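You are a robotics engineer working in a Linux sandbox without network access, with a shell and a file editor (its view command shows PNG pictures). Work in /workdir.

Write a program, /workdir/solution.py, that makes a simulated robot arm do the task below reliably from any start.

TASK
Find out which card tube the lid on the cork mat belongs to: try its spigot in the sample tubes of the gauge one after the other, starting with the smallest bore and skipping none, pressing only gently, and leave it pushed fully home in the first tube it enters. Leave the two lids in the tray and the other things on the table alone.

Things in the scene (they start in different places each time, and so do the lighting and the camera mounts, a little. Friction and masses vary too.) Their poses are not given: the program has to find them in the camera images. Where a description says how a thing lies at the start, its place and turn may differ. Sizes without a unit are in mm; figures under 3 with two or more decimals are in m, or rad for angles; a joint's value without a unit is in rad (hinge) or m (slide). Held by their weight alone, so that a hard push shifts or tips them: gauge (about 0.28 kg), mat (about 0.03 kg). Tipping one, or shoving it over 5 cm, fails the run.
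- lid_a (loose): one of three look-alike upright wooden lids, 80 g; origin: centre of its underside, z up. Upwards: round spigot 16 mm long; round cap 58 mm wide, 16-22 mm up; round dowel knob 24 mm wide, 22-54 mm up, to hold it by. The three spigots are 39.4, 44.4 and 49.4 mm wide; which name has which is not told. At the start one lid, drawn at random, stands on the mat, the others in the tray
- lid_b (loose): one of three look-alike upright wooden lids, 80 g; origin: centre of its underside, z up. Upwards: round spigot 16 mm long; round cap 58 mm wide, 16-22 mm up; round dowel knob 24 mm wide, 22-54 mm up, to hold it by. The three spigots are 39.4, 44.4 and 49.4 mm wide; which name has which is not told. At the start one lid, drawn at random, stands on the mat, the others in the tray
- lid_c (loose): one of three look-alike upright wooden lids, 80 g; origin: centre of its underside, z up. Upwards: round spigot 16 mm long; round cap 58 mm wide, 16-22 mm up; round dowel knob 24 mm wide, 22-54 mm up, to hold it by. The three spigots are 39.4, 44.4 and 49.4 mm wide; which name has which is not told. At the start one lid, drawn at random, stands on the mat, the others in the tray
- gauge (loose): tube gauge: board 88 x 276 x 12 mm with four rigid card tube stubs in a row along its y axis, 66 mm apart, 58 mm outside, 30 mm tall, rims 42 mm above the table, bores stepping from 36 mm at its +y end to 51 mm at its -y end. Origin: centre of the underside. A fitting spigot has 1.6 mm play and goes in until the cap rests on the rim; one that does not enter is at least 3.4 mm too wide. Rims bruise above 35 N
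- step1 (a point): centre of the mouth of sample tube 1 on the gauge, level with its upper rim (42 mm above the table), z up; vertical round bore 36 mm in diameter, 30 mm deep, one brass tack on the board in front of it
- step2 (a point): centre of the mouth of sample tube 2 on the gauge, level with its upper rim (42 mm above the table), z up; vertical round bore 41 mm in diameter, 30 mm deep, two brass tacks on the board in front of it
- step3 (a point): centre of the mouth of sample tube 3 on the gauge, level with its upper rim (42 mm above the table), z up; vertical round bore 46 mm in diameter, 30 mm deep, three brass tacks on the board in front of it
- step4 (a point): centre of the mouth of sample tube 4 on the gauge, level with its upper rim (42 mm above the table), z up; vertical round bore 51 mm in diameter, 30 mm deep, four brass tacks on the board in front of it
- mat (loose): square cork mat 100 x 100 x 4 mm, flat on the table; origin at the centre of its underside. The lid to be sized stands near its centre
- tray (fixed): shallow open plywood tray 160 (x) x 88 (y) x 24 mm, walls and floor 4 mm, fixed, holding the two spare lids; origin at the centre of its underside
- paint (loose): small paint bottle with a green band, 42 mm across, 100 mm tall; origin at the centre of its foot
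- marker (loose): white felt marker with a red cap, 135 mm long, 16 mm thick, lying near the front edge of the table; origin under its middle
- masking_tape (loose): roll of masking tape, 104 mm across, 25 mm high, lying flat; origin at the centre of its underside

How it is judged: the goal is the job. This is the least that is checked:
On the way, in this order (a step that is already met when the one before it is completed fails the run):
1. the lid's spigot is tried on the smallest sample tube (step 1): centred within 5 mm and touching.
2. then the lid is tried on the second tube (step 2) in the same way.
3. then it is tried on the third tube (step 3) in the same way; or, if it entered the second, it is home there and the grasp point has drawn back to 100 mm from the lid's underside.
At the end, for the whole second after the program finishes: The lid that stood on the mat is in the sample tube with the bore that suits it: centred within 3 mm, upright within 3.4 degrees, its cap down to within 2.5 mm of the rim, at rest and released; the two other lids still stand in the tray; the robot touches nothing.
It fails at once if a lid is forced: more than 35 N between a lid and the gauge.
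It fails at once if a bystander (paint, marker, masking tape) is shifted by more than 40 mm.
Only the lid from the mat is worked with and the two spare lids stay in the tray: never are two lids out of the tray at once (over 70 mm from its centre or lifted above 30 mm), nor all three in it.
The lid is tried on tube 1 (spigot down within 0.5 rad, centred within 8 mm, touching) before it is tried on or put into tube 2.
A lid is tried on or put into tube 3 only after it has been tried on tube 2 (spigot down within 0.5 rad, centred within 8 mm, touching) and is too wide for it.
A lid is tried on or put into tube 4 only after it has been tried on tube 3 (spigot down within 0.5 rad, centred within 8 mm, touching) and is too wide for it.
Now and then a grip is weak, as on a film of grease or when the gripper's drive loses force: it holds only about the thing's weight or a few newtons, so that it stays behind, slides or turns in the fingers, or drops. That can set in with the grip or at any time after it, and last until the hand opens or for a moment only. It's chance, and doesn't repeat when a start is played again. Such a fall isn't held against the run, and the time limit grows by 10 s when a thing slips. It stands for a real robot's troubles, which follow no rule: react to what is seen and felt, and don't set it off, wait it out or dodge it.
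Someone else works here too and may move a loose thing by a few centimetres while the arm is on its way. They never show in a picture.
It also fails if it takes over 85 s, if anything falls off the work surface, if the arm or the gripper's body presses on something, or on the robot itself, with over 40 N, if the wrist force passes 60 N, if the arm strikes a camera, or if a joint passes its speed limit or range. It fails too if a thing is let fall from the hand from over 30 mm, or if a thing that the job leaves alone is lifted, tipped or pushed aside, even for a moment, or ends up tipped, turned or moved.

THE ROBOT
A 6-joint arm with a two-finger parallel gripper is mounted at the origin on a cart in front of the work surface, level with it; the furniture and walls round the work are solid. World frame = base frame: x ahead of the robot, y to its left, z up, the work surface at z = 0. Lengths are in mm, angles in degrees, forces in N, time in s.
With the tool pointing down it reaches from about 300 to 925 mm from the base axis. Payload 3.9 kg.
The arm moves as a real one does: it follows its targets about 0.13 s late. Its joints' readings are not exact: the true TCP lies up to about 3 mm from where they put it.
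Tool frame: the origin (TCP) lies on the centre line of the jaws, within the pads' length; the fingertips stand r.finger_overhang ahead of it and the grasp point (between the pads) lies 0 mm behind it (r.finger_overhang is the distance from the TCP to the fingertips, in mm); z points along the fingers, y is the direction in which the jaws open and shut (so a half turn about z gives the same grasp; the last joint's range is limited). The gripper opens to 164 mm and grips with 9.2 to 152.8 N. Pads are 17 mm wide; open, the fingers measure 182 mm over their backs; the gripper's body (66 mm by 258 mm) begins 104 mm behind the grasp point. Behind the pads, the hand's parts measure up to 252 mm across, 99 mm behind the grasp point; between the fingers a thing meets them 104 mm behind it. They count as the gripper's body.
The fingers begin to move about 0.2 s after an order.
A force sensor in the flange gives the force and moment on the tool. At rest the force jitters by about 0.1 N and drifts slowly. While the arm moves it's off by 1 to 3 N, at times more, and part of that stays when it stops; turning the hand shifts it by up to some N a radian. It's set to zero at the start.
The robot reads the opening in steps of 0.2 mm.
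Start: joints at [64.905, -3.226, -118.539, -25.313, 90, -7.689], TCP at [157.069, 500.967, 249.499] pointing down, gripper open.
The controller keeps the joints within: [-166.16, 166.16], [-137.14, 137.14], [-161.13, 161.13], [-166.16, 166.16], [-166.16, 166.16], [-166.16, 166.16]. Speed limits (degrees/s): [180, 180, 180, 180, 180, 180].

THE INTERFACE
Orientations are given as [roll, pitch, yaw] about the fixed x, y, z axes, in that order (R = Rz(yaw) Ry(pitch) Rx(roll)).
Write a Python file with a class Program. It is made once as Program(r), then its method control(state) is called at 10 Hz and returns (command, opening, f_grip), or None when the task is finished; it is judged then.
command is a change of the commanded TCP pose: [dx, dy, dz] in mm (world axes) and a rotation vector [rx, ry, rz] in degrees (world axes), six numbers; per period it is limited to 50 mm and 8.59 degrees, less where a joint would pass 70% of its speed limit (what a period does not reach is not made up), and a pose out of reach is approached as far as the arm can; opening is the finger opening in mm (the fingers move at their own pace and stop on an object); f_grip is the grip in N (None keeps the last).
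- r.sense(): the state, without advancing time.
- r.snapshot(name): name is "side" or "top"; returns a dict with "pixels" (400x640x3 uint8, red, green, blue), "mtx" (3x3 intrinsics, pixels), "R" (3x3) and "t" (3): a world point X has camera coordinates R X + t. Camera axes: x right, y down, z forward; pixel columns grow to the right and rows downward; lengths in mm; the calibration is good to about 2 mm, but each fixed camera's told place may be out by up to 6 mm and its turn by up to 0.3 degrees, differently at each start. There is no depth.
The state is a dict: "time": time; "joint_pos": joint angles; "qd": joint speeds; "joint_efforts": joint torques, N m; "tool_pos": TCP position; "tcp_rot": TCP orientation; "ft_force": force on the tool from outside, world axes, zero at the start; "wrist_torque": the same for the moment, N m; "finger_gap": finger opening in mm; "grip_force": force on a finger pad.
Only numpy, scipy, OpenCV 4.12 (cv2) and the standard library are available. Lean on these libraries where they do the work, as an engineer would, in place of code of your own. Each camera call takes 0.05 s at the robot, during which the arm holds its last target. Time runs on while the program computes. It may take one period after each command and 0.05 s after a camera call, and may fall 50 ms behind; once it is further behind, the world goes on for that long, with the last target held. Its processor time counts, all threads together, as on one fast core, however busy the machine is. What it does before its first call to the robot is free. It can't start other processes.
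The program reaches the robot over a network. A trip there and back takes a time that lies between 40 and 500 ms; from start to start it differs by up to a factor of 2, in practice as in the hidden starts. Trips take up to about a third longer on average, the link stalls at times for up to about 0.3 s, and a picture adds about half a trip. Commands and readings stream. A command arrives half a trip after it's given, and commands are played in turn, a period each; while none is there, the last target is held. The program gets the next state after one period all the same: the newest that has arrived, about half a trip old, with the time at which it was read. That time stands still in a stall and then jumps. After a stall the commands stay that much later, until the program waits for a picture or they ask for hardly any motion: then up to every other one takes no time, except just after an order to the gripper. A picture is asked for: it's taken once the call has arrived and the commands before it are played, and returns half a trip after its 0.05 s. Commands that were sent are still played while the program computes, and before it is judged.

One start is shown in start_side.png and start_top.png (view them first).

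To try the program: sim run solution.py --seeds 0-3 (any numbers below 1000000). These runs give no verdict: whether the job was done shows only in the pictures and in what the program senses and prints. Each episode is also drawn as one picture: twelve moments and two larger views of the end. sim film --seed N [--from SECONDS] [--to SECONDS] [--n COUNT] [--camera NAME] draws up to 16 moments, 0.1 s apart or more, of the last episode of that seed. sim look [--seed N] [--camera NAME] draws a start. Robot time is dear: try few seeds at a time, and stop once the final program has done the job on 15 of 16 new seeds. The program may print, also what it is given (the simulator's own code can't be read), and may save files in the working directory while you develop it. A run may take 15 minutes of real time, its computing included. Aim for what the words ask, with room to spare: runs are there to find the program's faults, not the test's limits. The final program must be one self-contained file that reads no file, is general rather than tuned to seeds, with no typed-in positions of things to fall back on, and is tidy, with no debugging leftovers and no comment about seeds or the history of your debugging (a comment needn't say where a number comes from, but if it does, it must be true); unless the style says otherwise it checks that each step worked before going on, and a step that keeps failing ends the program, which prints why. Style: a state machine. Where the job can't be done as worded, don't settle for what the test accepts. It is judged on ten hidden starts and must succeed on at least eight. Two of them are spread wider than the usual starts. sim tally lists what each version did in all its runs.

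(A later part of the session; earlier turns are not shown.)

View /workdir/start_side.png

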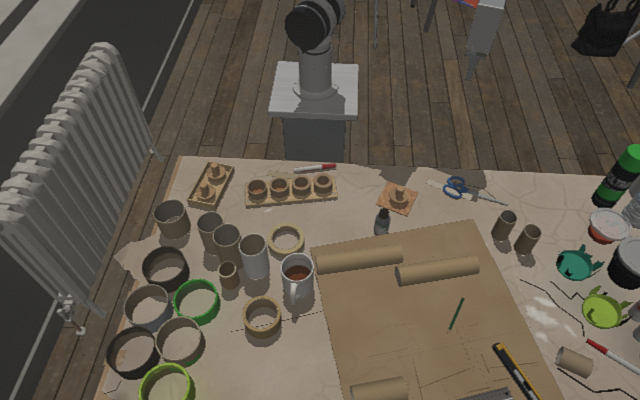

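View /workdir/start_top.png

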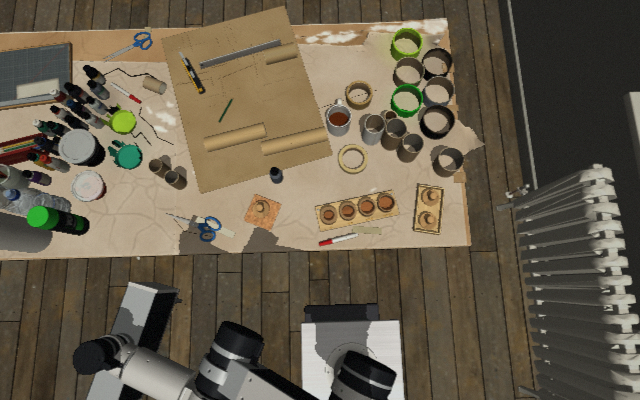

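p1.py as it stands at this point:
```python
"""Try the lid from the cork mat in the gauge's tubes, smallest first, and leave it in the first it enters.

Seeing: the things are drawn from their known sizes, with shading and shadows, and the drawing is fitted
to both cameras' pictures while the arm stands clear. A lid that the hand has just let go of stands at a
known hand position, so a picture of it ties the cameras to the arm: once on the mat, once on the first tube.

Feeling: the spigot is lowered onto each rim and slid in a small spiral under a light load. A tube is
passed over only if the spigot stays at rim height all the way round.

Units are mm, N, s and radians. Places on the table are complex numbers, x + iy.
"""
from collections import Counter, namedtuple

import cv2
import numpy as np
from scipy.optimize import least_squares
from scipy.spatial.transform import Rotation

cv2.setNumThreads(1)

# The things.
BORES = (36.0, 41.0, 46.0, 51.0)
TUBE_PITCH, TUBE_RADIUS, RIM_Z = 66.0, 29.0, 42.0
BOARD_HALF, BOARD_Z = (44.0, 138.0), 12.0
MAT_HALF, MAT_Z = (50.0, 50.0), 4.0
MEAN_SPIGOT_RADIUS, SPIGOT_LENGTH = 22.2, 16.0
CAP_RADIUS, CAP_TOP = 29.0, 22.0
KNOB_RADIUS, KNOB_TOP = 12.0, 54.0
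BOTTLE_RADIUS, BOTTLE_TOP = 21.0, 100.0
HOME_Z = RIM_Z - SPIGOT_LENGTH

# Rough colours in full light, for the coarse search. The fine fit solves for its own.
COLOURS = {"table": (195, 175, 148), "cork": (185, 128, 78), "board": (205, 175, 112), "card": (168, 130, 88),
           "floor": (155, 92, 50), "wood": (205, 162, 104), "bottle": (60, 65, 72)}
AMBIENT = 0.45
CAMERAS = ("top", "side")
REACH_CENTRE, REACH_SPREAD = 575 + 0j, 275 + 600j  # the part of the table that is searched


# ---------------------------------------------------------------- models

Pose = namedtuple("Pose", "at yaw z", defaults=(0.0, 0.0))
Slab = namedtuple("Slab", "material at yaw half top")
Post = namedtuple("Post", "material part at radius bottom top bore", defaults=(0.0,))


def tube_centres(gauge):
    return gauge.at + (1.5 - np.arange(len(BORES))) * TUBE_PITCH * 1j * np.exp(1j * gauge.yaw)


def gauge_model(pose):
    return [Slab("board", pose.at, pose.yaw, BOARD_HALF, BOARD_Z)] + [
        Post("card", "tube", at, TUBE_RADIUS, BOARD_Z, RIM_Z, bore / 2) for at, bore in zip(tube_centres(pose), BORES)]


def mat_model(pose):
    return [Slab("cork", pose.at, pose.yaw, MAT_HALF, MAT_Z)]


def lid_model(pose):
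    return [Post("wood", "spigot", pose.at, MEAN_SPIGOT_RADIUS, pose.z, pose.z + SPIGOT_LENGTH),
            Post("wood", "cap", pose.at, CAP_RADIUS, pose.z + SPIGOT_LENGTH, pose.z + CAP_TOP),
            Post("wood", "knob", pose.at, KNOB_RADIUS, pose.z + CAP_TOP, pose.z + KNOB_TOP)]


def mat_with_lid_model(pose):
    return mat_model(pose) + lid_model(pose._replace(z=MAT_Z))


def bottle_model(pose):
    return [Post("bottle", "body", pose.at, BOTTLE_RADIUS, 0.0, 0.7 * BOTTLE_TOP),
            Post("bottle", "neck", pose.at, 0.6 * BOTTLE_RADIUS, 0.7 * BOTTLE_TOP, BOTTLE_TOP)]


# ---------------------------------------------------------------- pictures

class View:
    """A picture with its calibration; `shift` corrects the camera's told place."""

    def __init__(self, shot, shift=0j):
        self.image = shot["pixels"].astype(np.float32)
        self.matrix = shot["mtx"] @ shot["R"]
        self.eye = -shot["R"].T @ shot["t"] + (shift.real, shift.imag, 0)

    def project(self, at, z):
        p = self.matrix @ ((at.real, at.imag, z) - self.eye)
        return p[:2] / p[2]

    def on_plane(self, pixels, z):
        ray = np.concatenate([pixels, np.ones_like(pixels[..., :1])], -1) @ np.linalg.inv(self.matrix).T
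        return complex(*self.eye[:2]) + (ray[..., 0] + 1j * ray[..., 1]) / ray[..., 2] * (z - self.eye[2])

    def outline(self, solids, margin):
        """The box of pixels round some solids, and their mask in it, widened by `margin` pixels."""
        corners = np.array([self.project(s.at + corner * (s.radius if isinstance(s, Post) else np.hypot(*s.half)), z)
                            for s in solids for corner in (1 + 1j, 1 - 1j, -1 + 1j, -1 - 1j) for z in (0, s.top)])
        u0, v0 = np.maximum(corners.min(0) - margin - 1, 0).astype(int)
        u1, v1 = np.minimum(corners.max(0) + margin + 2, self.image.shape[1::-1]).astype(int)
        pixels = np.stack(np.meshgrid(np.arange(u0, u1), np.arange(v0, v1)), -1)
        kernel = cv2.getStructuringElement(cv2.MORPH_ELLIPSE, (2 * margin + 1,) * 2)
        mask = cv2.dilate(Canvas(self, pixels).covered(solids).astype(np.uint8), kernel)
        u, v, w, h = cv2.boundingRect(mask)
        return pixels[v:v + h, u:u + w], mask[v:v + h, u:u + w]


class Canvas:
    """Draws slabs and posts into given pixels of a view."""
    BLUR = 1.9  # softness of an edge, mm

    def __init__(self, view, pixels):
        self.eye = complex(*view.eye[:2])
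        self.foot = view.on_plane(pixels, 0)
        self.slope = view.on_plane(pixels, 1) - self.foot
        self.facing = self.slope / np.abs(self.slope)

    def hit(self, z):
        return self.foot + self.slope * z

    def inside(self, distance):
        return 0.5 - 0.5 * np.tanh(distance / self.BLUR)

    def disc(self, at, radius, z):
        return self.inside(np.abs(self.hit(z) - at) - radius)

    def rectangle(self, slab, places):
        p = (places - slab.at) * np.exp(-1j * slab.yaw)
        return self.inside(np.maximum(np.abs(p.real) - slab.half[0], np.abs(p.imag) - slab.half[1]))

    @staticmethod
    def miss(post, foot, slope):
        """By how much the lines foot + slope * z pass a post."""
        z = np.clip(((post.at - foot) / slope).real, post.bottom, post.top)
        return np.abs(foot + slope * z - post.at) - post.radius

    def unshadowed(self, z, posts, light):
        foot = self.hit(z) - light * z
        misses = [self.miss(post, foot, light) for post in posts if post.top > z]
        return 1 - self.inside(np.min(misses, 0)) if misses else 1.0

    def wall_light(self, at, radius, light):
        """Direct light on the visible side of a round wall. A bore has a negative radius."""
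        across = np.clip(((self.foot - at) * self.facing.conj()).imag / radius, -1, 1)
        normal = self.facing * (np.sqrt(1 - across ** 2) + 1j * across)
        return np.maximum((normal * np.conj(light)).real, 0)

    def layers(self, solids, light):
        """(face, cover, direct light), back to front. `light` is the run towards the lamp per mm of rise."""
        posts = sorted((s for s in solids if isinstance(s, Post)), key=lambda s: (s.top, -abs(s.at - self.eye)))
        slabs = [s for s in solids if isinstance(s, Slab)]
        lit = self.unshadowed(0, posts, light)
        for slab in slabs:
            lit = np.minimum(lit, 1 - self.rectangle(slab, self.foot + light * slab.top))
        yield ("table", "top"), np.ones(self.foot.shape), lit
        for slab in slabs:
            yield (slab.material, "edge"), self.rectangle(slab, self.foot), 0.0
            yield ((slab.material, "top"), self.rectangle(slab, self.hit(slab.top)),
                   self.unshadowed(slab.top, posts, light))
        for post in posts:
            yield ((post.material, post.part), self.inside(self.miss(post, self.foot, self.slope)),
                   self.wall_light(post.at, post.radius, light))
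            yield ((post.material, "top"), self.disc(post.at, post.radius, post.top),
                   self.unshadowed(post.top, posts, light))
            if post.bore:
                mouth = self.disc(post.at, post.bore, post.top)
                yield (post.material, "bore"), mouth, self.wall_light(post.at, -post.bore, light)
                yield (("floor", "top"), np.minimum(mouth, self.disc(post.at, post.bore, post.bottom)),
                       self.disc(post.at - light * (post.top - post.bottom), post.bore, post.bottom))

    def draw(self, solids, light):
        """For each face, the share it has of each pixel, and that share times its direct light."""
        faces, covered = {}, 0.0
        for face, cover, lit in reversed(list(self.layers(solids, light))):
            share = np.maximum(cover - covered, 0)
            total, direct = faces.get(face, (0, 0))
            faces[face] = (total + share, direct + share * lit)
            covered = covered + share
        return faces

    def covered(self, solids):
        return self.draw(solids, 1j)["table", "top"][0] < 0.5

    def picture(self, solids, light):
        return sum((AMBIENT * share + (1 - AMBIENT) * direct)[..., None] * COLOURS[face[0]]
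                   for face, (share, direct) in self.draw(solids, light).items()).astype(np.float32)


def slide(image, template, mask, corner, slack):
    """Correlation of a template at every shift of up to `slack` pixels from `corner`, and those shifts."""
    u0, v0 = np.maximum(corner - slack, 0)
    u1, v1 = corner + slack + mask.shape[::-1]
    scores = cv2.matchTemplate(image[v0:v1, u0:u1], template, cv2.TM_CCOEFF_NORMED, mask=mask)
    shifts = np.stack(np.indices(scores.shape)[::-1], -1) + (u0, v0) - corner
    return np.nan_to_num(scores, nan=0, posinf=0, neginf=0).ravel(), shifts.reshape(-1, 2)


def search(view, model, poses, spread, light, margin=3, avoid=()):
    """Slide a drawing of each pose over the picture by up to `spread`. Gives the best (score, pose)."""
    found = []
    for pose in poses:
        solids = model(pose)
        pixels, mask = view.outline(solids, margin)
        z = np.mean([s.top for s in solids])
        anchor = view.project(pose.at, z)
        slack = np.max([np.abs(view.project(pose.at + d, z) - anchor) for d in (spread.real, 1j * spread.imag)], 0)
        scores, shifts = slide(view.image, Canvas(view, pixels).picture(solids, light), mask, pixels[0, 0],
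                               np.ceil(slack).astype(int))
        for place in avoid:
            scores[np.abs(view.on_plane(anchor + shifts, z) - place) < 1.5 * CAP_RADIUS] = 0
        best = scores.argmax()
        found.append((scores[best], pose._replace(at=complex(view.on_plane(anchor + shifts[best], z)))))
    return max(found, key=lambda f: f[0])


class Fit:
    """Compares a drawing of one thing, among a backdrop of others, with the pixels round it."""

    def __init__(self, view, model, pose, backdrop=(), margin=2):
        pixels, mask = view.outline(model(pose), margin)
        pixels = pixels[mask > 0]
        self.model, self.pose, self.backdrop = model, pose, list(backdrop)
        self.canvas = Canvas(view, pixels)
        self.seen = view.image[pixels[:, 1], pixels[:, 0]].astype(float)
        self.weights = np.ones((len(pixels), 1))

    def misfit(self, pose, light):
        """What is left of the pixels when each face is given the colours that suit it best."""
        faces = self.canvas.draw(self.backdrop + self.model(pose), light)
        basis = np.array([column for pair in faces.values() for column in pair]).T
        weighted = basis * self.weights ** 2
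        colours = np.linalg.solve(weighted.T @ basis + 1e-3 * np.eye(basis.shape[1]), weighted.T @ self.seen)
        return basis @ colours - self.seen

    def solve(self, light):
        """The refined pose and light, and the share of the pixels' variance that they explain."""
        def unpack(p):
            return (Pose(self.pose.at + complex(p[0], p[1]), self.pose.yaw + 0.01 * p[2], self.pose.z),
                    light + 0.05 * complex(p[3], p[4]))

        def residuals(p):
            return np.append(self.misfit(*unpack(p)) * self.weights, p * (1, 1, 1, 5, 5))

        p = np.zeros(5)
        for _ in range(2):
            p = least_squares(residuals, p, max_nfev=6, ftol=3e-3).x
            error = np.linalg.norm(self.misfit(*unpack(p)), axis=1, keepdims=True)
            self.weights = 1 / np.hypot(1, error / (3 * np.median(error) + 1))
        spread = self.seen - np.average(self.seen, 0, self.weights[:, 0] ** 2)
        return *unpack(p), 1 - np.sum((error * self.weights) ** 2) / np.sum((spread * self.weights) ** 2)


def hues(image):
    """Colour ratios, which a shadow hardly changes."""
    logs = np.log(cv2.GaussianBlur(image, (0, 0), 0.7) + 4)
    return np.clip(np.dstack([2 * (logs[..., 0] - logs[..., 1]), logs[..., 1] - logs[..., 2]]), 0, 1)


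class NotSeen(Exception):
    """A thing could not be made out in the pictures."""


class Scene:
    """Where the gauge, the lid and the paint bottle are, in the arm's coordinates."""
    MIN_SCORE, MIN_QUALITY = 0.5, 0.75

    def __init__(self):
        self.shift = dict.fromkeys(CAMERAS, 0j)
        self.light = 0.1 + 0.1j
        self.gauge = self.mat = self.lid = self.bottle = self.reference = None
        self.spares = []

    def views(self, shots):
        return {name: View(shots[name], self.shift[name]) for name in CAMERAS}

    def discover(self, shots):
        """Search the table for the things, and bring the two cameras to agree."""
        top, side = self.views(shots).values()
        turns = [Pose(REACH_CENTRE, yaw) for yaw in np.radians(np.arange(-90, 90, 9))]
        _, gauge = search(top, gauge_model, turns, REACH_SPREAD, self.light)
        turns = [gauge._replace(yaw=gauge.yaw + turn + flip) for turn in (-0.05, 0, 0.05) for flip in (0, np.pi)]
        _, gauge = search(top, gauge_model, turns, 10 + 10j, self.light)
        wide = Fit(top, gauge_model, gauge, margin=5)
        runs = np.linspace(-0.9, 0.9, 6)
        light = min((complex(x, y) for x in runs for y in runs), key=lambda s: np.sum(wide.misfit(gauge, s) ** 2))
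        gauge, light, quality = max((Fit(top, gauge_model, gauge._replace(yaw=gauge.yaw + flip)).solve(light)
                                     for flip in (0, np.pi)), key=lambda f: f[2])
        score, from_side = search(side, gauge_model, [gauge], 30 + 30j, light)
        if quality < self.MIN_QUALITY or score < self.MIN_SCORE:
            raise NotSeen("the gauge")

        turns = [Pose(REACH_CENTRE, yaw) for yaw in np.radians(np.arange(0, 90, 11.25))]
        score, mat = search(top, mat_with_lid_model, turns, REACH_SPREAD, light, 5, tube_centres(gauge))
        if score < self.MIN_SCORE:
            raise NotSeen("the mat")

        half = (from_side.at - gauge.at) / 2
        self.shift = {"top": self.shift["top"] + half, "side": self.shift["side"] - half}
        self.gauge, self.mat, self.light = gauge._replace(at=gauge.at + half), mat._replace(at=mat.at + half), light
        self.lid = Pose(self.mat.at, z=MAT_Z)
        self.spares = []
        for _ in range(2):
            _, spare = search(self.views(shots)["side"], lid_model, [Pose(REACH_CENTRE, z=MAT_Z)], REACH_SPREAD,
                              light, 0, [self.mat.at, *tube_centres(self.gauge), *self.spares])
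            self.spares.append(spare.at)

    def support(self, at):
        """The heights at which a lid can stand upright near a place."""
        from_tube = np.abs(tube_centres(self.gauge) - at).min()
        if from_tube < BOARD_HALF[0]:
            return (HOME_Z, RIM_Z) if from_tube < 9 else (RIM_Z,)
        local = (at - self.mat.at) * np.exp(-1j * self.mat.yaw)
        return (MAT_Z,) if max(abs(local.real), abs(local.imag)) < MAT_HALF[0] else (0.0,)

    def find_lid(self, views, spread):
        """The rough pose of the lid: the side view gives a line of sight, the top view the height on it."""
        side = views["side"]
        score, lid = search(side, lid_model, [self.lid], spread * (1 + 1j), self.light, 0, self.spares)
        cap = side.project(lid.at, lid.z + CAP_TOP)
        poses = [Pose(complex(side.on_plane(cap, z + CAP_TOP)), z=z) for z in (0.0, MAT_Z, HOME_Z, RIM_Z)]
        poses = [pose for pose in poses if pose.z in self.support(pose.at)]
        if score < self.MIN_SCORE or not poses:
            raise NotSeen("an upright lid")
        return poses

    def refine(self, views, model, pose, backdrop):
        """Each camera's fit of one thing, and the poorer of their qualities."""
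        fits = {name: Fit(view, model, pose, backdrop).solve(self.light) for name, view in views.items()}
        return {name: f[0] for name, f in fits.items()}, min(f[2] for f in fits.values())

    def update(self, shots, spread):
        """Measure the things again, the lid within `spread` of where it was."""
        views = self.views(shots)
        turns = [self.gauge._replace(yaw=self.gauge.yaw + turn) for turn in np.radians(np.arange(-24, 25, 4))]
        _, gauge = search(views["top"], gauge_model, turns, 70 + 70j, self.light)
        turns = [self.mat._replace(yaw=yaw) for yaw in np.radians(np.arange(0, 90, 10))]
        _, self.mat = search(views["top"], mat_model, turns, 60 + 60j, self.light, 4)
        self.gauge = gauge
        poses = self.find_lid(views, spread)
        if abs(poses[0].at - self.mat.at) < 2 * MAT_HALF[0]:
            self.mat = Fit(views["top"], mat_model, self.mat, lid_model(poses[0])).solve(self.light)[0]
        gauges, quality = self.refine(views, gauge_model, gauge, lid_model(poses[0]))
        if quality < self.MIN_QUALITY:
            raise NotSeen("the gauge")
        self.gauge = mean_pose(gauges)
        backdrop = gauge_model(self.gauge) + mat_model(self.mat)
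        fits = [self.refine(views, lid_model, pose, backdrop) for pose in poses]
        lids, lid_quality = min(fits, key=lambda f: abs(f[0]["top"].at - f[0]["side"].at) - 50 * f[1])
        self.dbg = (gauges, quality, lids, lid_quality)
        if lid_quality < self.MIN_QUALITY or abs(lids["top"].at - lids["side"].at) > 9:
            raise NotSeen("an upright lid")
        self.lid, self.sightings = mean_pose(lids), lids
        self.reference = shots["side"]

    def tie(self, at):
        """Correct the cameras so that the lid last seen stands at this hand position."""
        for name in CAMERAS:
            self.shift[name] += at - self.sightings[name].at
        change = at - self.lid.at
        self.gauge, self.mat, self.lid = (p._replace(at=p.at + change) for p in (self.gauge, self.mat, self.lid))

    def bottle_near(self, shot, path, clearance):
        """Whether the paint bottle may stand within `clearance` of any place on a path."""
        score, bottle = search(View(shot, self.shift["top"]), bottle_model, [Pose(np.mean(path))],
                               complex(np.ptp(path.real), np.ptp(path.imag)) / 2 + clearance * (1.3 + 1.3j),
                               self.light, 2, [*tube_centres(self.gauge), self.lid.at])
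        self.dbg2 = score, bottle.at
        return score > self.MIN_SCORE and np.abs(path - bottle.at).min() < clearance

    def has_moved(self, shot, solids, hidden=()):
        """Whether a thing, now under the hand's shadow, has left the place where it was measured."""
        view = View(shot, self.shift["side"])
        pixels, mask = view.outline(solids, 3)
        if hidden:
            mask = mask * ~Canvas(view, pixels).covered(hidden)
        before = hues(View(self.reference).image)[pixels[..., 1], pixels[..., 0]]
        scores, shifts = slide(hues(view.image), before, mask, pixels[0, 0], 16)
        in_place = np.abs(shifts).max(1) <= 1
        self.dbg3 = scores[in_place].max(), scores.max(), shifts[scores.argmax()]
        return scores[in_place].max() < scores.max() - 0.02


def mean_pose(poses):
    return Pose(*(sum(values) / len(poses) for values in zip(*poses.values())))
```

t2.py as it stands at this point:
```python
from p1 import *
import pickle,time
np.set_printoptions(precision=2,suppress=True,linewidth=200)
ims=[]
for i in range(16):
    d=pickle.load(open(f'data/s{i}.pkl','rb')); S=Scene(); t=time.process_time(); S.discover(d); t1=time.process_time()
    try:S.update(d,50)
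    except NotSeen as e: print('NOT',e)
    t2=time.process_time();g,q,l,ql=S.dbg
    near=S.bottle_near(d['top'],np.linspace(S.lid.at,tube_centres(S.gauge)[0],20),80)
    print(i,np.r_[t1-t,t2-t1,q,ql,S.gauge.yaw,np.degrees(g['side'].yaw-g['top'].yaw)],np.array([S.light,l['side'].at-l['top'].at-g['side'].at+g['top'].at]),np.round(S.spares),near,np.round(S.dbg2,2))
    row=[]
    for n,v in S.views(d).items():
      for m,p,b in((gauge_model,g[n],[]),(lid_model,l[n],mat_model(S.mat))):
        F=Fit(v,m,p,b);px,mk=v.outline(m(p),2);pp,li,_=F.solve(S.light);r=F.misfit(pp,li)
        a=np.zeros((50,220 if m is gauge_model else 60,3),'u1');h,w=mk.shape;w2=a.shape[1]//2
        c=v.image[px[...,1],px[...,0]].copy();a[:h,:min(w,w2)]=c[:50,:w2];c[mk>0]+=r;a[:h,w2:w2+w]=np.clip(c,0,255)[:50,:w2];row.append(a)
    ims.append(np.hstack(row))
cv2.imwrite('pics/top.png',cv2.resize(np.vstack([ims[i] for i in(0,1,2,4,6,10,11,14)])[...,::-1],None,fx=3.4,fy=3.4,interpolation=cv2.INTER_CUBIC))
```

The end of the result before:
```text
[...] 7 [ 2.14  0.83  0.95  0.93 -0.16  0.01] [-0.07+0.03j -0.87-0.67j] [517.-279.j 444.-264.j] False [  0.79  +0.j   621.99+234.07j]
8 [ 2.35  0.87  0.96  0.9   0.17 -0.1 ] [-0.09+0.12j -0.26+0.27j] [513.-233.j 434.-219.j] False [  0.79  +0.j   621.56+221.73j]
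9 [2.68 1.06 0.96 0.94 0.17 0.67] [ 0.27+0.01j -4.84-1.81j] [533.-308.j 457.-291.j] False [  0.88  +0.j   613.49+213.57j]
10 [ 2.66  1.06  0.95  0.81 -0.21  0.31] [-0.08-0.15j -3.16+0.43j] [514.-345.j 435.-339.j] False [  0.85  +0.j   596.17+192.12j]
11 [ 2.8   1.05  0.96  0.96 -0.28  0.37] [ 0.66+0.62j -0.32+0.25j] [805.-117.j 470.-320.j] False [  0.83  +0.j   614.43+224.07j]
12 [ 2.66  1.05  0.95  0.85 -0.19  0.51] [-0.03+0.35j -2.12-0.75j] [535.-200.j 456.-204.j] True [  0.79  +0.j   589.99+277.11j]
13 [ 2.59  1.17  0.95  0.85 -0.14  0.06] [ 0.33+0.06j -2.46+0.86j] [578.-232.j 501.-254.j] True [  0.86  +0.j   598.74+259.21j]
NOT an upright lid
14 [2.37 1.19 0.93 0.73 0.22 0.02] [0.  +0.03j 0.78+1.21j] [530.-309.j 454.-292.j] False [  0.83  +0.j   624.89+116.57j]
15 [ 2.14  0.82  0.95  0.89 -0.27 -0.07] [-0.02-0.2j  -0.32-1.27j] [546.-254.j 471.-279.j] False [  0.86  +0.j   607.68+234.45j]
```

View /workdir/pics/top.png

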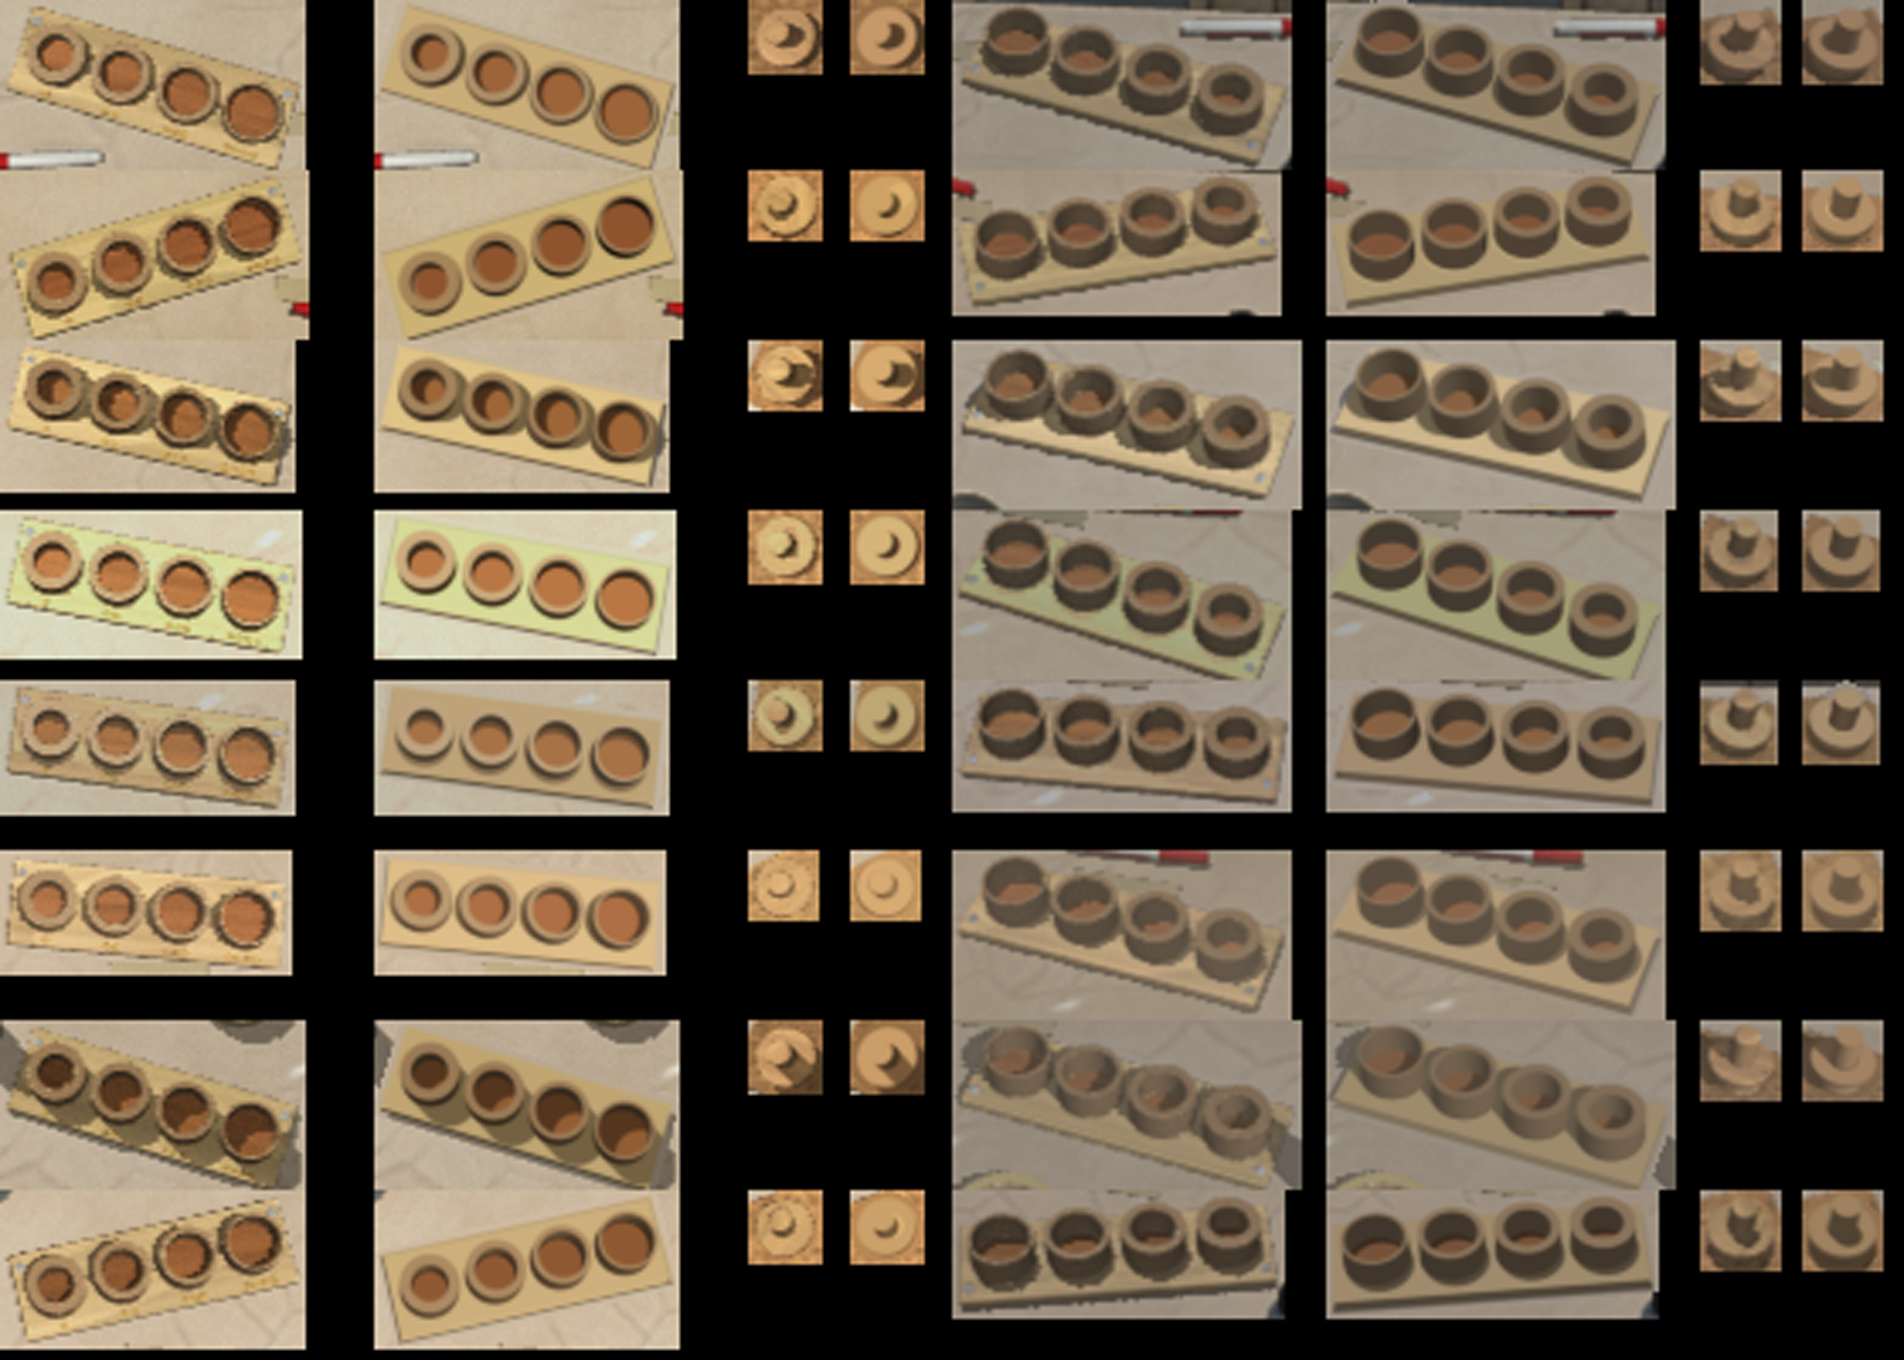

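```bash
cd /workdir; python3 - <<'E'
s=open('p1.py').read()
def rep(a,b):
    global s
    assert s.count(a)==1,a
    s=s.replace(a,b)
rep('''def search(view, model, poses, spread, light, margin=3, avoid=()):
    """Slide a drawing of each pose over the picture by up to `spread`. Gives the best (score, pose)."""''','''def search(view, model, poses, spread, light, margin=3, avoid=(), decoys=None):
    """Slide a drawing of each pose over the picture by up to `spread`. Gives the best (score, pose).

    Matches near the places in `avoid` don't count, nor do those that the image `decoys` shows as well.
    """''')
rep('''        scores, shifts = slide(view.image, Canvas(view, pixels).picture(solids, light), mask, pixels[0, 0],
                               np.ceil(slack).astype(int))
''','''        pattern = Canvas(view, pixels).picture(solids, light), mask, pixels[0, 0], np.ceil(slack).astype(int)
        scores, shifts = slide(view.image, *pattern)
        if decoys is not None:
            scores[slide(decoys, *pattern)[0] > scores - 0.15] = 0
''')
rep('''    def solve(self, light):
        """The refined pose and light, and the share of the pixels' variance that they explain."""
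''','''    def best_light(self, light, offsets):
        """The light, on a grid of offsets round the given one, that explains the pixels best."""
        grid = (light + complex(x, y) for x in offsets for y in offsets)
        return min(grid, key=lambda trial: np.sum(self.misfit(self.pose, trial) ** 2))

    def solve(self, light):
        """The refined pose and light, and the share of the pixels' variance that they explain."""
        light = self.best_light(light, (-0.2, 0, 0.2))

''')
rep('''        wide = Fit(top, gauge_model, gauge, margin=5)
        runs = np.linspace(-0.9, 0.9, 6)
        light = min((complex(x, y) for x in runs for y in runs), key=lambda s: np.sum(wide.misfit(gauge, s) ** 2))
''','''        light = Fit(top, gauge_model, gauge, margin=5).best_light(0j, np.linspace(-0.9, 0.9, 6))
''')
rep(s[s.index("        self.spares = []\n        for _"):s.index("\n    def support")],'''        side = self.views(shots)["side"]
        self.decoys = side.image.copy()
        for solids in (gauge_model(self.gauge), mat_with_lid_model(self.mat)):
            pixels, mask = side.outline(solids, 3)
            u, v = pixels[mask > 0].T
            self.decoys[v, u] = (0, 0, 255)
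''')
rep('''self.lid = self.bottle = self.reference = None
        self.spares = []''','''self.lid = None
        self.sightings = {}  # each camera's own pose of the lid
        self.reference = None  # the last side picture with the arm clear
        self.decoys = None  # the first side picture less the gauge and mat: spare lids and clutter''')
rep("self.light, 0, self.spares)","self.light, 0, decoys=self.decoys)")
rep("0.5, 0.75","0.5, 0.65")
open('p1.py','w').write(s)
E
cat > p2.py <<'E'


# ---------------------------------------------------------------- the arm

OPENING, GRIP_FORCE = 70.0, 10.0  # so light a grip also limits how hard the lid can be pressed
STIFFNESS = 11.0  # of the arm pressing down, N/mm


class Arm:
    """The commanded pose of the downward hand, and motions that yield once per control period."""
    PERIOD = 0.1

    def __init__(self):
        self.reading = None
        self.at, self.z, self.yaw = 0j, 0.0, 0.0
        self.step = np.zeros(6)
        self.opening = OPENING
        self.force_zero = 0.0

    @property
    def measured(self):
        x, y, z = self.reading["tool_pos"]
        ahead = Rotation.from_euler("xyz", self.reading["tcp_rot"], degrees=True).apply((1, 0, 0))
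        return Pose(complex(x, y), np.arctan2(ahead[1], ahead[0]), z)

    @property
    def load(self):
        return self.reading["ft_force"][2] - self.force_zero

    @property
    def holds_knob(self):
        return abs(self.reading["finger_gap"] - 2 * KNOB_RADIUS) < 2.5

    def synchronise(self):
        self.at, self.yaw, self.z = self.measured

    def aim(self, at, z, yaw=None):
        yaw = self.yaw if yaw is None else yaw
        self.step += ((at - self.at).real, (at - self.at).imag, z - self.z, 0, 0, np.degrees(yaw - self.yaw))
        self.at, self.z, self.yaw = at, z, yaw

    def command(self):
        step, self.step = self.step, np.zeros(6)
        return step, self.opening, GRIP_FORCE

    def wait(self, seconds):
        for _ in range(round(seconds / self.PERIOD)):
            yield

    def move(self, at, z, yaw=None, swing=False):
        """Move smoothly, in a straight line or with a swing about the base."""
        at0, z0, yaw0 = self.at, self.z, self.yaw
        turn = 0.0 if yaw is None else yaw - yaw0
        length = np.hypot(abs(at - at0), z - z0)
        wrist_turn = turn - np.angle(at / at0)
        duration = max(length / 290, np.sqrt(length / 280), abs(turn) / 0.95, abs(wrist_turn) / 1.35, self.PERIOD)
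        for t in np.linspace(0, 1, int(np.ceil(duration / self.PERIOD)) + 1)[1:]:
            s = t * t * (3 - 2 * t)
            self.aim(at0 * (at / at0) ** s if swing else at0 + (at - at0) * s, z0 + (z - z0) * s, yaw0 + turn * s)
            yield

    def settle(self, tolerance=0.4):
        """Wait until the hand is where it was sent."""
        for _ in self.wait(2):
            now = self.measured
            if np.hypot(abs(now.at - self.at), now.z - self.z) < tolerance and abs(now.yaw - self.yaw) < 0.02:
                return
            yield
        raise GiveUp("the arm does not reach its target")

    def close(self):
        """Close the fingers. Tells whether they stopped on the knob."""
        self.opening, steady = 0.0, 0
        for _ in self.wait(2):
            yield
            steady = steady + 1 if self.holds_knob else 0
            if steady == 3 or self.reading["finger_gap"] < KNOB_RADIUS:
                break
        return self.holds_knob

    def open(self):
        self.opening = OPENING
        for _ in self.wait(3):
            if self.reading["finger_gap"] > 0.6 * OPENING:
                return
            yield
        raise GiveUp("the fingers do not open")

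    def tare(self):
        forces = []
        for _ in self.wait(0.3):
            yield
            forces.append(self.reading["ft_force"][2])
        self.force_zero = np.mean(forces)

    def lower(self, floor, speed, force):
        """Go down until the load reaches `force`, and rest with that load. Tells whether it did before `floor`.

        The target never leads the measured height by much, so late readings can't build up a large force.
        """
        lead = 0.5 + 0.3 * speed
        for _ in self.wait(3 + 2 * (self.z - floor) / speed):
            z = self.measured.z
            if self.load > force:
                self.aim(self.at, z - force / STIFFNESS)
                yield from self.wait(0.5)
                if self.load > force / 3:
                    return True
            elif z < floor + 0.4 or not self.holds_knob:
                break
            else:
                self.aim(self.at, max(self.z - speed * self.PERIOD, z - lead, floor))
                yield
        return False


# ---------------------------------------------------------------- the job

FINGER_CLEARANCE = 4.0  # of the fingertips above the cap
TRAVEL_Z = 135.0  # the empty hand clears the paint bottle
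HOP = 5.0  # of the spigot above the rims between tubes
CARRY_GAP = 30.0  # a lid that slides down in the fingers still clears the rims
TRY_FORCE, SEAT_FORCE = 3.0, 8.0
SPIRAL_PITCH, SPIRAL_STEP, SPIRAL_RADIUS = 1.0, 0.4, 2.4
MAX_SETBACKS = 4


class GiveUp(Exception):
    """The job can't be finished."""


def spiral():
    """Evenly spaced offsets on a spiral from the centre outwards."""
    radii = np.sqrt(np.arange(0, np.pi * SPIRAL_RADIUS ** 2 / SPIRAL_PITCH, SPIRAL_STEP) * SPIRAL_PITCH / np.pi)
    return radii * np.exp(2j * np.pi * radii / SPIRAL_PITCH)


class Program:
    """A state machine. Each state is a generator that yields once per period and returns the next state.

    survey -> look -> reach -> centre -> stand_clear -> look
    look -> reach -> grip -> carry -> touch -> stand_clear -> look          (first tube)
    look -> reach -> grip -> carry -> touch -> feel -> carry -> ...         (further tubes)
    touch or feel -> seat -> stand_clear -> look -> finished
    A lost or moved lid leads to stand_clear, a moved gauge to put_back.
    """

    def __init__(self, r):
        self.robot, self.arm, self.scene = r, Arm(), Scene()
        self.grip_height = CAP_TOP + FINGER_CLEARANCE + r.finger_overhang  # of the TCP above the lid's underside
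        self.parking = None  # hand pose that leaves the cameras' view free
        self.tube = 0  # the tube whose turn it is
        self.released_at = None  # where the hand let go of the lid, if it stood firm
        self.tied = False  # whether the cameras have been tied to the arm
        self.seated = False  # whether the cap has been felt to bear on the rim
        self.setbacks = Counter()
        self.state = self.survey()

    def control(self, state):
        self.arm.reading = state
        while self.state is not None:
            try:
                next(self.state)
                return self.arm.command()
            except StopIteration as done:
                self.state = done.value() if done.value else None
            except GiveUp as reason:
                print(f"Stopped: {reason}.")
                self.state = None
        return None

    # Helpers

    def setback(self, what):
        self.setbacks[what] += 1
        if self.setbacks[what] >= MAX_SETBACKS:
            raise GiveUp(f"{what}, {MAX_SETBACKS} times")
        print(f"Trying again: {what}.")

    def pictures(self):
        return {name: self.robot.snapshot(name) for name in CAMERAS}

    @property
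    def depth(self):
        """How far the spigot is below the rims, if the lid has not slid in the fingers."""
        return RIM_Z + self.grip_height - self.arm.measured.z

    def lid_lost(self, at):
        self.setback("the lid slipped out of the fingers")
        self.scene.lid = self.scene.lid._replace(at=at)
        return self.stand_clear

    def step_aside(self, missing):
        """Swing further away, in case the arm or its shadow spoils the pictures."""
        self.setback(f"can't make out {missing}")
        self.parking = self.parking._replace(at=self.parking.at * np.exp(0.15j))
        yield from self.arm.move(self.parking.at, self.parking.z, 0.0, swing=True)
        yield from self.arm.settle(5)

    def transport(self, at, z, gap):
        """Take the lid, `gap` above the rims, to just over height z at a place. Gives where it was lost, if so."""
        arm, lost_at = self.arm, None
        level = RIM_Z + gap + self.grip_height
        if gap > HOP and self.scene.bottle_near(np.linspace(arm.at, at, 40), CAP_RADIUS + BOTTLE_RADIUS + 20):
            level = BOTTLE_TOP + 15 + self.grip_height
        for leg in (arm.move(arm.at, level), arm.move(at, level),
                    arm.move(at, z + gap + self.grip_height), arm.settle()):
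            for _ in leg:
                if lost_at is None and not arm.holds_knob:
                    lost_at = arm.measured.at
                yield
            if lost_at is not None:
                break
        return lost_at

    def land(self, z, floor):
        """Lower the lid gently onto a surface at height z, or on to `floor`. Tells whether it touched."""
        arm = self.arm
        yield from arm.tare()
        near = z + self.grip_height + 2.5
        if arm.z > near + HOP:
            if (yield from arm.lower(near, 18, 2 * TRY_FORCE)):
                return True
            if abs(arm.load) < TRY_FORCE:
                yield from arm.tare()
        return (yield from arm.lower(floor + self.grip_height, 3.5, TRY_FORCE))

    # States

    def survey(self):
        """Find the things on the table."""
        yield from self.arm.wait(0.5)
        self.arm.synchronise()
        self.parking = self.arm.measured
        try:
            self.scene.discover(self.pictures())
        except NotSeen as missing:
            yield from self.step_aside(missing)
            return self.survey
        return self.look

    def look(self):
        """Measure the lid and the gauge with the arm clear, and decide what is left to do."""
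        scene = self.scene
        try:
            scene.update(self.pictures(), 150)
        except NotSeen as missing:
            yield from self.step_aside(missing)
            return self.look

        released_at, self.released_at = self.released_at, None
        if released_at is not None:
            if abs(scene.lid.at - released_at) < (7 if self.tied else 16):
                scene.tie(released_at)
                self.tied = True
            else:
                self.setback("the lid is not where it was let go")

        distances = np.abs(tube_centres(scene.gauge) - scene.lid.at)
        if scene.lid.z == HOME_Z:
            tube = distances.argmin()
            if tube > self.tube:
                raise GiveUp(f"the lid fell into tube {tube + 1} out of turn")
            if self.seated:
                print(f"The lid belongs to tube {tube + 1} ({BORES[tube]:.0f} mm bore) and is home in it.")
                return None
        elif self.tube == 0 and scene.lid.z == RIM_Z and released_at is not None:
            if distances[0] < 3.5:
                print("Tube 1: does not enter.")
                self.tube = 1
            else:
                self.setback("the lid was off centre on tube 1")
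        self.seated = False
        return self.reach

    def reach(self):
        """Bring the open fingers down round the knob, if it is still there."""
        arm, lid = self.arm, self.scene.lid
        z = (RIM_Z if lid.z == HOME_Z else lid.z) + self.grip_height  # a lid in a tube may not be right down
        yield from arm.move(lid.at, TRAVEL_Z, 0.0, swing=True)
        yield from arm.move(lid.at, z + KNOB_TOP - CAP_TOP + 15)
        yield from arm.settle(8)
        if self.scene.has_moved(self.robot.snapshot("side"), lid_model(lid)):
            self.setback("the lid has been moved")
            return self.stand_clear
        yield from arm.move(lid.at, z)
        yield from arm.settle(1.5)
        return self.grip if self.tied else self.centre

    def centre(self):
        """Pinch the knob both ways, which brings the lid exactly under the hand."""
        arm = self.arm
        found = yield from arm.close()
        yield from arm.open()
        yield from arm.move(arm.at, arm.z, np.pi / 2)
        yield from arm.settle()
        found_across = yield from arm.close()
        if found_across and not found:
            yield from arm.open()
            yield from arm.move(arm.at, arm.z, 0.0)
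            yield from arm.settle()
            found = yield from arm.close()
        if found and found_across:
            self.released_at = arm.at
        else:
            self.setback("the fingers missed the knob")
        return self.stand_clear

    def grip(self):
        if not (yield from self.arm.close()):
            self.setback("the fingers missed the knob")
            return self.stand_clear
        if self.scene.lid.z == HOME_Z:
            yield from self.arm.tare()
            return self.seat
        return self.carry

    def carry(self):
        """Bring the lid over the tube whose turn it is, and check that the gauge is still there."""
        arm, scene = self.arm, self.scene
        centres = tube_centres(scene.gauge)
        gap = HOP if np.abs(centres - arm.at).min() < TUBE_RADIUS else CARRY_GAP
        lost_at = yield from self.transport(centres[self.tube], RIM_Z, gap)
        if lost_at is not None:
            return self.lid_lost(lost_at)
        hand = [Post("wood", "hand", arm.at, CAP_RADIUS + 6, RIM_Z + gap, arm.z + 100)]
        if scene.has_moved(self.robot.snapshot("side"), gauge_model(scene.gauge), hand):
            self.setback("the gauge has been moved")
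            return self.put_back
        return self.touch

    def touch(self):
        """Lower the spigot until it bears on something."""
        touched = yield from self.land(RIM_Z, RIM_Z - 3)
        if not self.arm.holds_knob:
            return self.lid_lost(self.arm.at)
        if not touched or abs(self.depth) > 2:
            return self.seat
        if self.tube == 0:
            self.released_at = self.arm.measured.at
            return self.stand_clear
        return self.feel

    def feel(self):
        """Slide the spigot in a spiral on the rim. If it fits, the load drops as it finds the bore."""
        arm = self.arm
        for place in arm.at + spiral():
            arm.aim(place, arm.z + np.clip(0.12 * (arm.load - TRY_FORCE) / STIFFNESS, -0.1, 0.1))
            yield
            if arm.load < 0.4 * TRY_FORCE:
                arm.aim(arm.measured.at, arm.z)
                if not (yield from arm.lower(RIM_Z - 3 + self.grip_height, 2.5, TRY_FORCE)):
                    return self.seat
        touched = yield from arm.lower(RIM_Z - 3 + self.grip_height, 1.5, 2 * TRY_FORCE)
        if not touched or self.depth > 2:
            return self.seat
        if self.tube == len(BORES) - 1:
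            self.setback("the lid does not enter the widest tube")
            self.released_at = arm.measured.at
            return self.stand_clear
        print(f"Tube {self.tube + 1}: does not enter.")
        self.tube += 1
        return self.carry

    def seat(self):
        """The lid is entering, or has slid in the fingers: press until it bears. The next look tells which."""
        arm = self.arm
        bears = yield from arm.lower(HOME_Z + self.grip_height - 2 * FINGER_CLEARANCE, 4.5, SEAT_FORCE)
        if not arm.holds_knob:
            return self.lid_lost(arm.at)
        self.seated = bears and (self.depth > SPIGOT_LENGTH - 2 or self.scene.lid.z == HOME_Z)
        if not self.seated:
            self.setback("the lid stopped at an unexpected height")
        arm.aim(arm.at, arm.measured.z)
        self.released_at = arm.at
        return self.stand_clear

    def put_back(self):
        """Stand the lid on the mat, so that the arm can leave the cameras' view."""
        lost_at = yield from self.transport(self.scene.mat.at, MAT_Z, CARRY_GAP)
        if lost_at is not None:
            return self.lid_lost(lost_at)
        if not (yield from self.land(MAT_Z, -2 * FINGER_CLEARANCE)):
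            self.setback("the lid was not felt to land on the mat")
        self.scene.lid = Pose(self.arm.at, z=MAT_Z)
        return self.stand_clear

    def stand_clear(self):
        """Let go and leave the cameras' view."""
        arm = self.arm
        yield from arm.open()
        yield from arm.move(arm.at, max(arm.z, TRAVEL_Z))
        yield from arm.move(self.parking.at, self.parking.z, arm.yaw / 2, swing=True)
        yield from arm.settle(30)
        return self.look
E
python3 - <<'E'
s=open('/workdir/p1.py').read()
s=s.replace("def bottle_near(self, shot, path","def bottle_near(self, path").replace('search(View(shot, self.shift["top"]), bottle','search(self.views(self.reference)["top"], bottle').replace('self.reference = shots["side"]','self.reference = shots').replace('View(self.reference).image','View(self.reference["side"]).image').replace("the last side picture with","the last pictures with")
open('/workdir/p1.py','w').write(s)
E
sed -i "s/S.bottle_near(d\['top'\],/S.bottle_near(/; s/np.round(S.spares),//; s/S.update(d,50)/S.update(d,150)/" t2.py
cat > hook.py <<'E'

import pickle,time
_P=Program
def c2(z): return '(%.2f,%.2f)'%(z.real,z.imag)
class _R:
    def __init__(s,r,p): s.r=r;s.p=p;s.finger_overhang=r.finger_overhang
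    def snapshot(s,n):
        d=s.r.snapshot(n); a=s.p.arm; s.p.shots.append((s.p.state.__name__,n,np.array([a.at.real,a.at.imag,a.z]),a.reading,d)); return d
class Program(_P):
    def __init__(s,r):
        s.log=[];s.shots=[];s.last='';super().__init__(_R(r,s))
    def control(s,st):
        try: out=super().control(st)
        except Exception:
            import traceback;print(traceback.format_exc());out=None
        n=s.state.__name__ if s.state else 'END';a=s.arm;S=s.scene
        s.log.append((n,np.array([a.at.real,a.at.imag,a.z]),st,a.force_zero))
        d=S.__dict__
        if 'dbg' in d:
            g,q,l,ql=d.pop('dbg');k=np.abs(tube_centres(S.gauge)-S.lid.at).argmin()
            print('   seen q %.2f %.2f lid'%(q,ql),c2(S.lid.at),S.lid.z,'rel',[c2(l[c].at-tube_centres(g[c])[k]) for c in g],'g',c2(S.gauge.at),'yaw',['%.2f'%np.degrees(g[c].yaw) for c in g],'shift',[c2(v) for v in S.shift.values()])
        if 'dbg3' in d: print('   moved? %.2f %.2f %s'%d.pop('dbg3'))
        if n!=s.last:
            if n in('feel','seat','END','carry','put_back') or s.last in('seat','touch'): print('%.1f %s>%s'%(st['time'],s.last,n),'depth %.2f load %.1f off'%(s.depth,a.load),c2(a.measured.at-tube_centres(S.gauge)[s.tube]) if S.gauge else '')
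            s.last=n
        if out is None:
            f='data/r_%d.pkl'%time.time_ns(); print(f); pickle.dump((s.log,s.shots),open(f,'wb'))
        return out
E
cat > go.sh <<'E'
cat p1.py p2.py hook.py > dev.py
sim run dev.py --seeds $1 > run.log; cat run.log >> all.log
python3 - <<'F'
import re,os
for b in re.split(r'(?m)^(?=seed \d+:)',open('run.log').read())[1:]:
    f=re.search(r'data/r_\d+.pkl',b)
    if f: os.rename(f[0],'data/r%s.pkl'%re.match(r'seed (\d+)',b)[1])
F
grep -v -e data/r_ -e printed: run.log | sed 's/(forces smoothed.*limit)//'
E
OMP_NUM_THREADS=1 python3 t2.py && bash go.sh 0-3
```

```text
0 [ 1.94  0.93  0.93  0.94 -0.29  0.28] [-0.03+0.19j -2.5 -0.19j] False [  0.8   +0.j   608.21+221.05j]
1 [ 2.5   1.26  0.96  0.88  0.27 -0.06] [-0.13+0.08j -1.1 -0.44j] False [  0.47  +0.j   412.78+258.92j]
2 [ 1.89  0.98  0.96  0.97 -0.24  0.49] [ 0.03+0.51j -1.17-4.01j] False [  0.87  +0.j  623.68+243.7j]
3 [ 1.94  0.98  0.95  0.88  0.05 -0.34] [0.16+0.j   2.29-0.06j] False [  0.8   +0.j   625.15+210.84j]
4 [ 2.1   0.95  0.97  0.94 -0.25  0.52] [ 0.01+0.02j -3.34-0.35j] True [  0.85  +0.j   608.39+197.61j]
5 [ 2.24  0.99  0.96  0.89 -0.13  0.4 ] [-0.08-0.15j -3.4 +0.43j] False [  0.87  +0.j   611.85+227.13j]
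6 [ 2.51  1.14  0.95  0.92 -0.07 -0.24] [0.2 -0.j   2.47-2.16j] False [  0.91  +0.j   593.87+243.15j]
7 [ 2.66  1.17  0.95  0.93 -0.16  0.01] [-0.06+0.01j -0.71-0.68j] False [  0.8   +0.j   621.95+234.07j]
8 [ 2.57  1.18  0.96  0.9   0.17 -0.1 ] [-0.09+0.12j -0.47+0.71j] False [  0.79  +0.j   621.62+221.62j]
9 [2.01 0.98 0.97 0.94 0.17 0.67] [ 0.27+0.01j -4.51-1.97j] False [  0.88  +0.j   613.58+213.52j]
10 [ 1.94  1.06  0.95  0.81 -0.21  0.31] [-0.08-0.15j -3.16+0.43j] False [  0.85  +0.j   596.17+192.12j]
11 [ 2.47  1.21  0.96  0.96 -0.28  0.37] [ 0.66+0.62j -0.32+0.25j] False [  0.83  +0.j   614.43+224.07j]
12 [ 2.47  1.27  0.95  0.86 -0.19  0.51] [-0.06-0.13j -2.27-0.94j] True [  0.87  +0.j   589.95+273.62j]
13 [ 2.43  1.05  0.95  0.85 -0.14  0.06] [ 0.34+0.03j -2.49+0.99j] True [  0.86  +0.j   598.67+259.13j]
14 [2.38 1.15 0.95 0.79 0.22 0.08] [-0.23-0.17j -1.24-1.97j] False [  0.84  +0.j   624.28+114.89j]
15 [ 2.44  0.99  0.95  0.89 -0.27 -0.07] [-0.02-0.2j  -0.31-1.27j] False [  0.86  +0.j   607.68+234.45j]
seed 0: ran (12.67 s, 1.71 s of it while the program computed)
  peaks : {'wrist_N': 2.21, 'joint_speed': 0.44}
       seen q 0.93 0.94 lid (490.78,450.89) 4.0 rel ['(-17.67,291.68)', '(-19.68,291.42)'] g (480.88,64.56) yaw ['-16.92', '-16.64'] shift ['(-3.95,1.27)', '(3.95,-1.27)']
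       moved? 0.95 0.95 [0 0]
    Stopped: the arm does not reach its target.
    11.2 centre>END depth 37.54 load 0.1 off (-18.40,291.89)
seed 1: ran (12.62 s, 1.7 s of it while the program computed)
  peaks : {'wrist_N': 2.17, 'joint_speed': 0.44}
       seen q 0.96 0.87 lid (467.21,354.27) 4.0 rel ['(14.25,158.41)', '(13.02,157.96)'] g (479.82,100.62) yaw ['15.39', '15.34'] shift ['(2.29,-4.43)', '(-2.29,4.43)']
       moved? 0.99 0.99 [0 0]
    Stopped: the arm does not reach its target.
    11.2 centre>END depth 37.56 load 0.5 off (13.87,158.53)
seed 2: ran (12.98 s, 1.84 s of it while the program computed)
  peaks : {'wrist_N': 2.29, 'joint_speed': 0.44}
       seen q 0.96 0.97 lid (485.52,351.24) 4.0 rel ['(-117.53,328.84)', '(-117.90,324.65)'] g (579.51,-71.62) yaw ['-14.11', '-13.62'] shift ['(3.57,3.26)', '(-3.57,-3.26)']
       moved? 0.98 0.98 [0 0]
    Stopped: the arm does not reach its target.
    11.5 centre>END depth 37.57 load 0.1 off (-117.53,327.07)
seed 3: ran (12.14 s, 1.58 s of it while the program computed)
  peaks : {'wrist_N': 1.95, 'joint_speed': 0.44}
       seen q 0.95 0.88 lid (490.98,238.19) 4.0 rel ['(-59.15,244.53)', '(-57.51,244.48)'] g (554.08,-105.20) yaw ['2.93', '2.59'] shift ['(-0.19,2.89)', '(0.19,-2.89)']
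       moved? 0.97 0.97 [0 0]
    Stopped: the arm does not reach its target.
    10.7 centre>END depth 37.65 load 0.1 off (-58.19,244.83)
seed 0 drawn, picture: /workdir/pics/film_22_0.png
seed 1 drawn, picture: /workdir/pics/film_22_1.png
seed 2 drawn, picture: /workdir/pics/film_22_2.png
seed 3 drawn, picture: /workdir/pics/film_22_3.png
4 run
```

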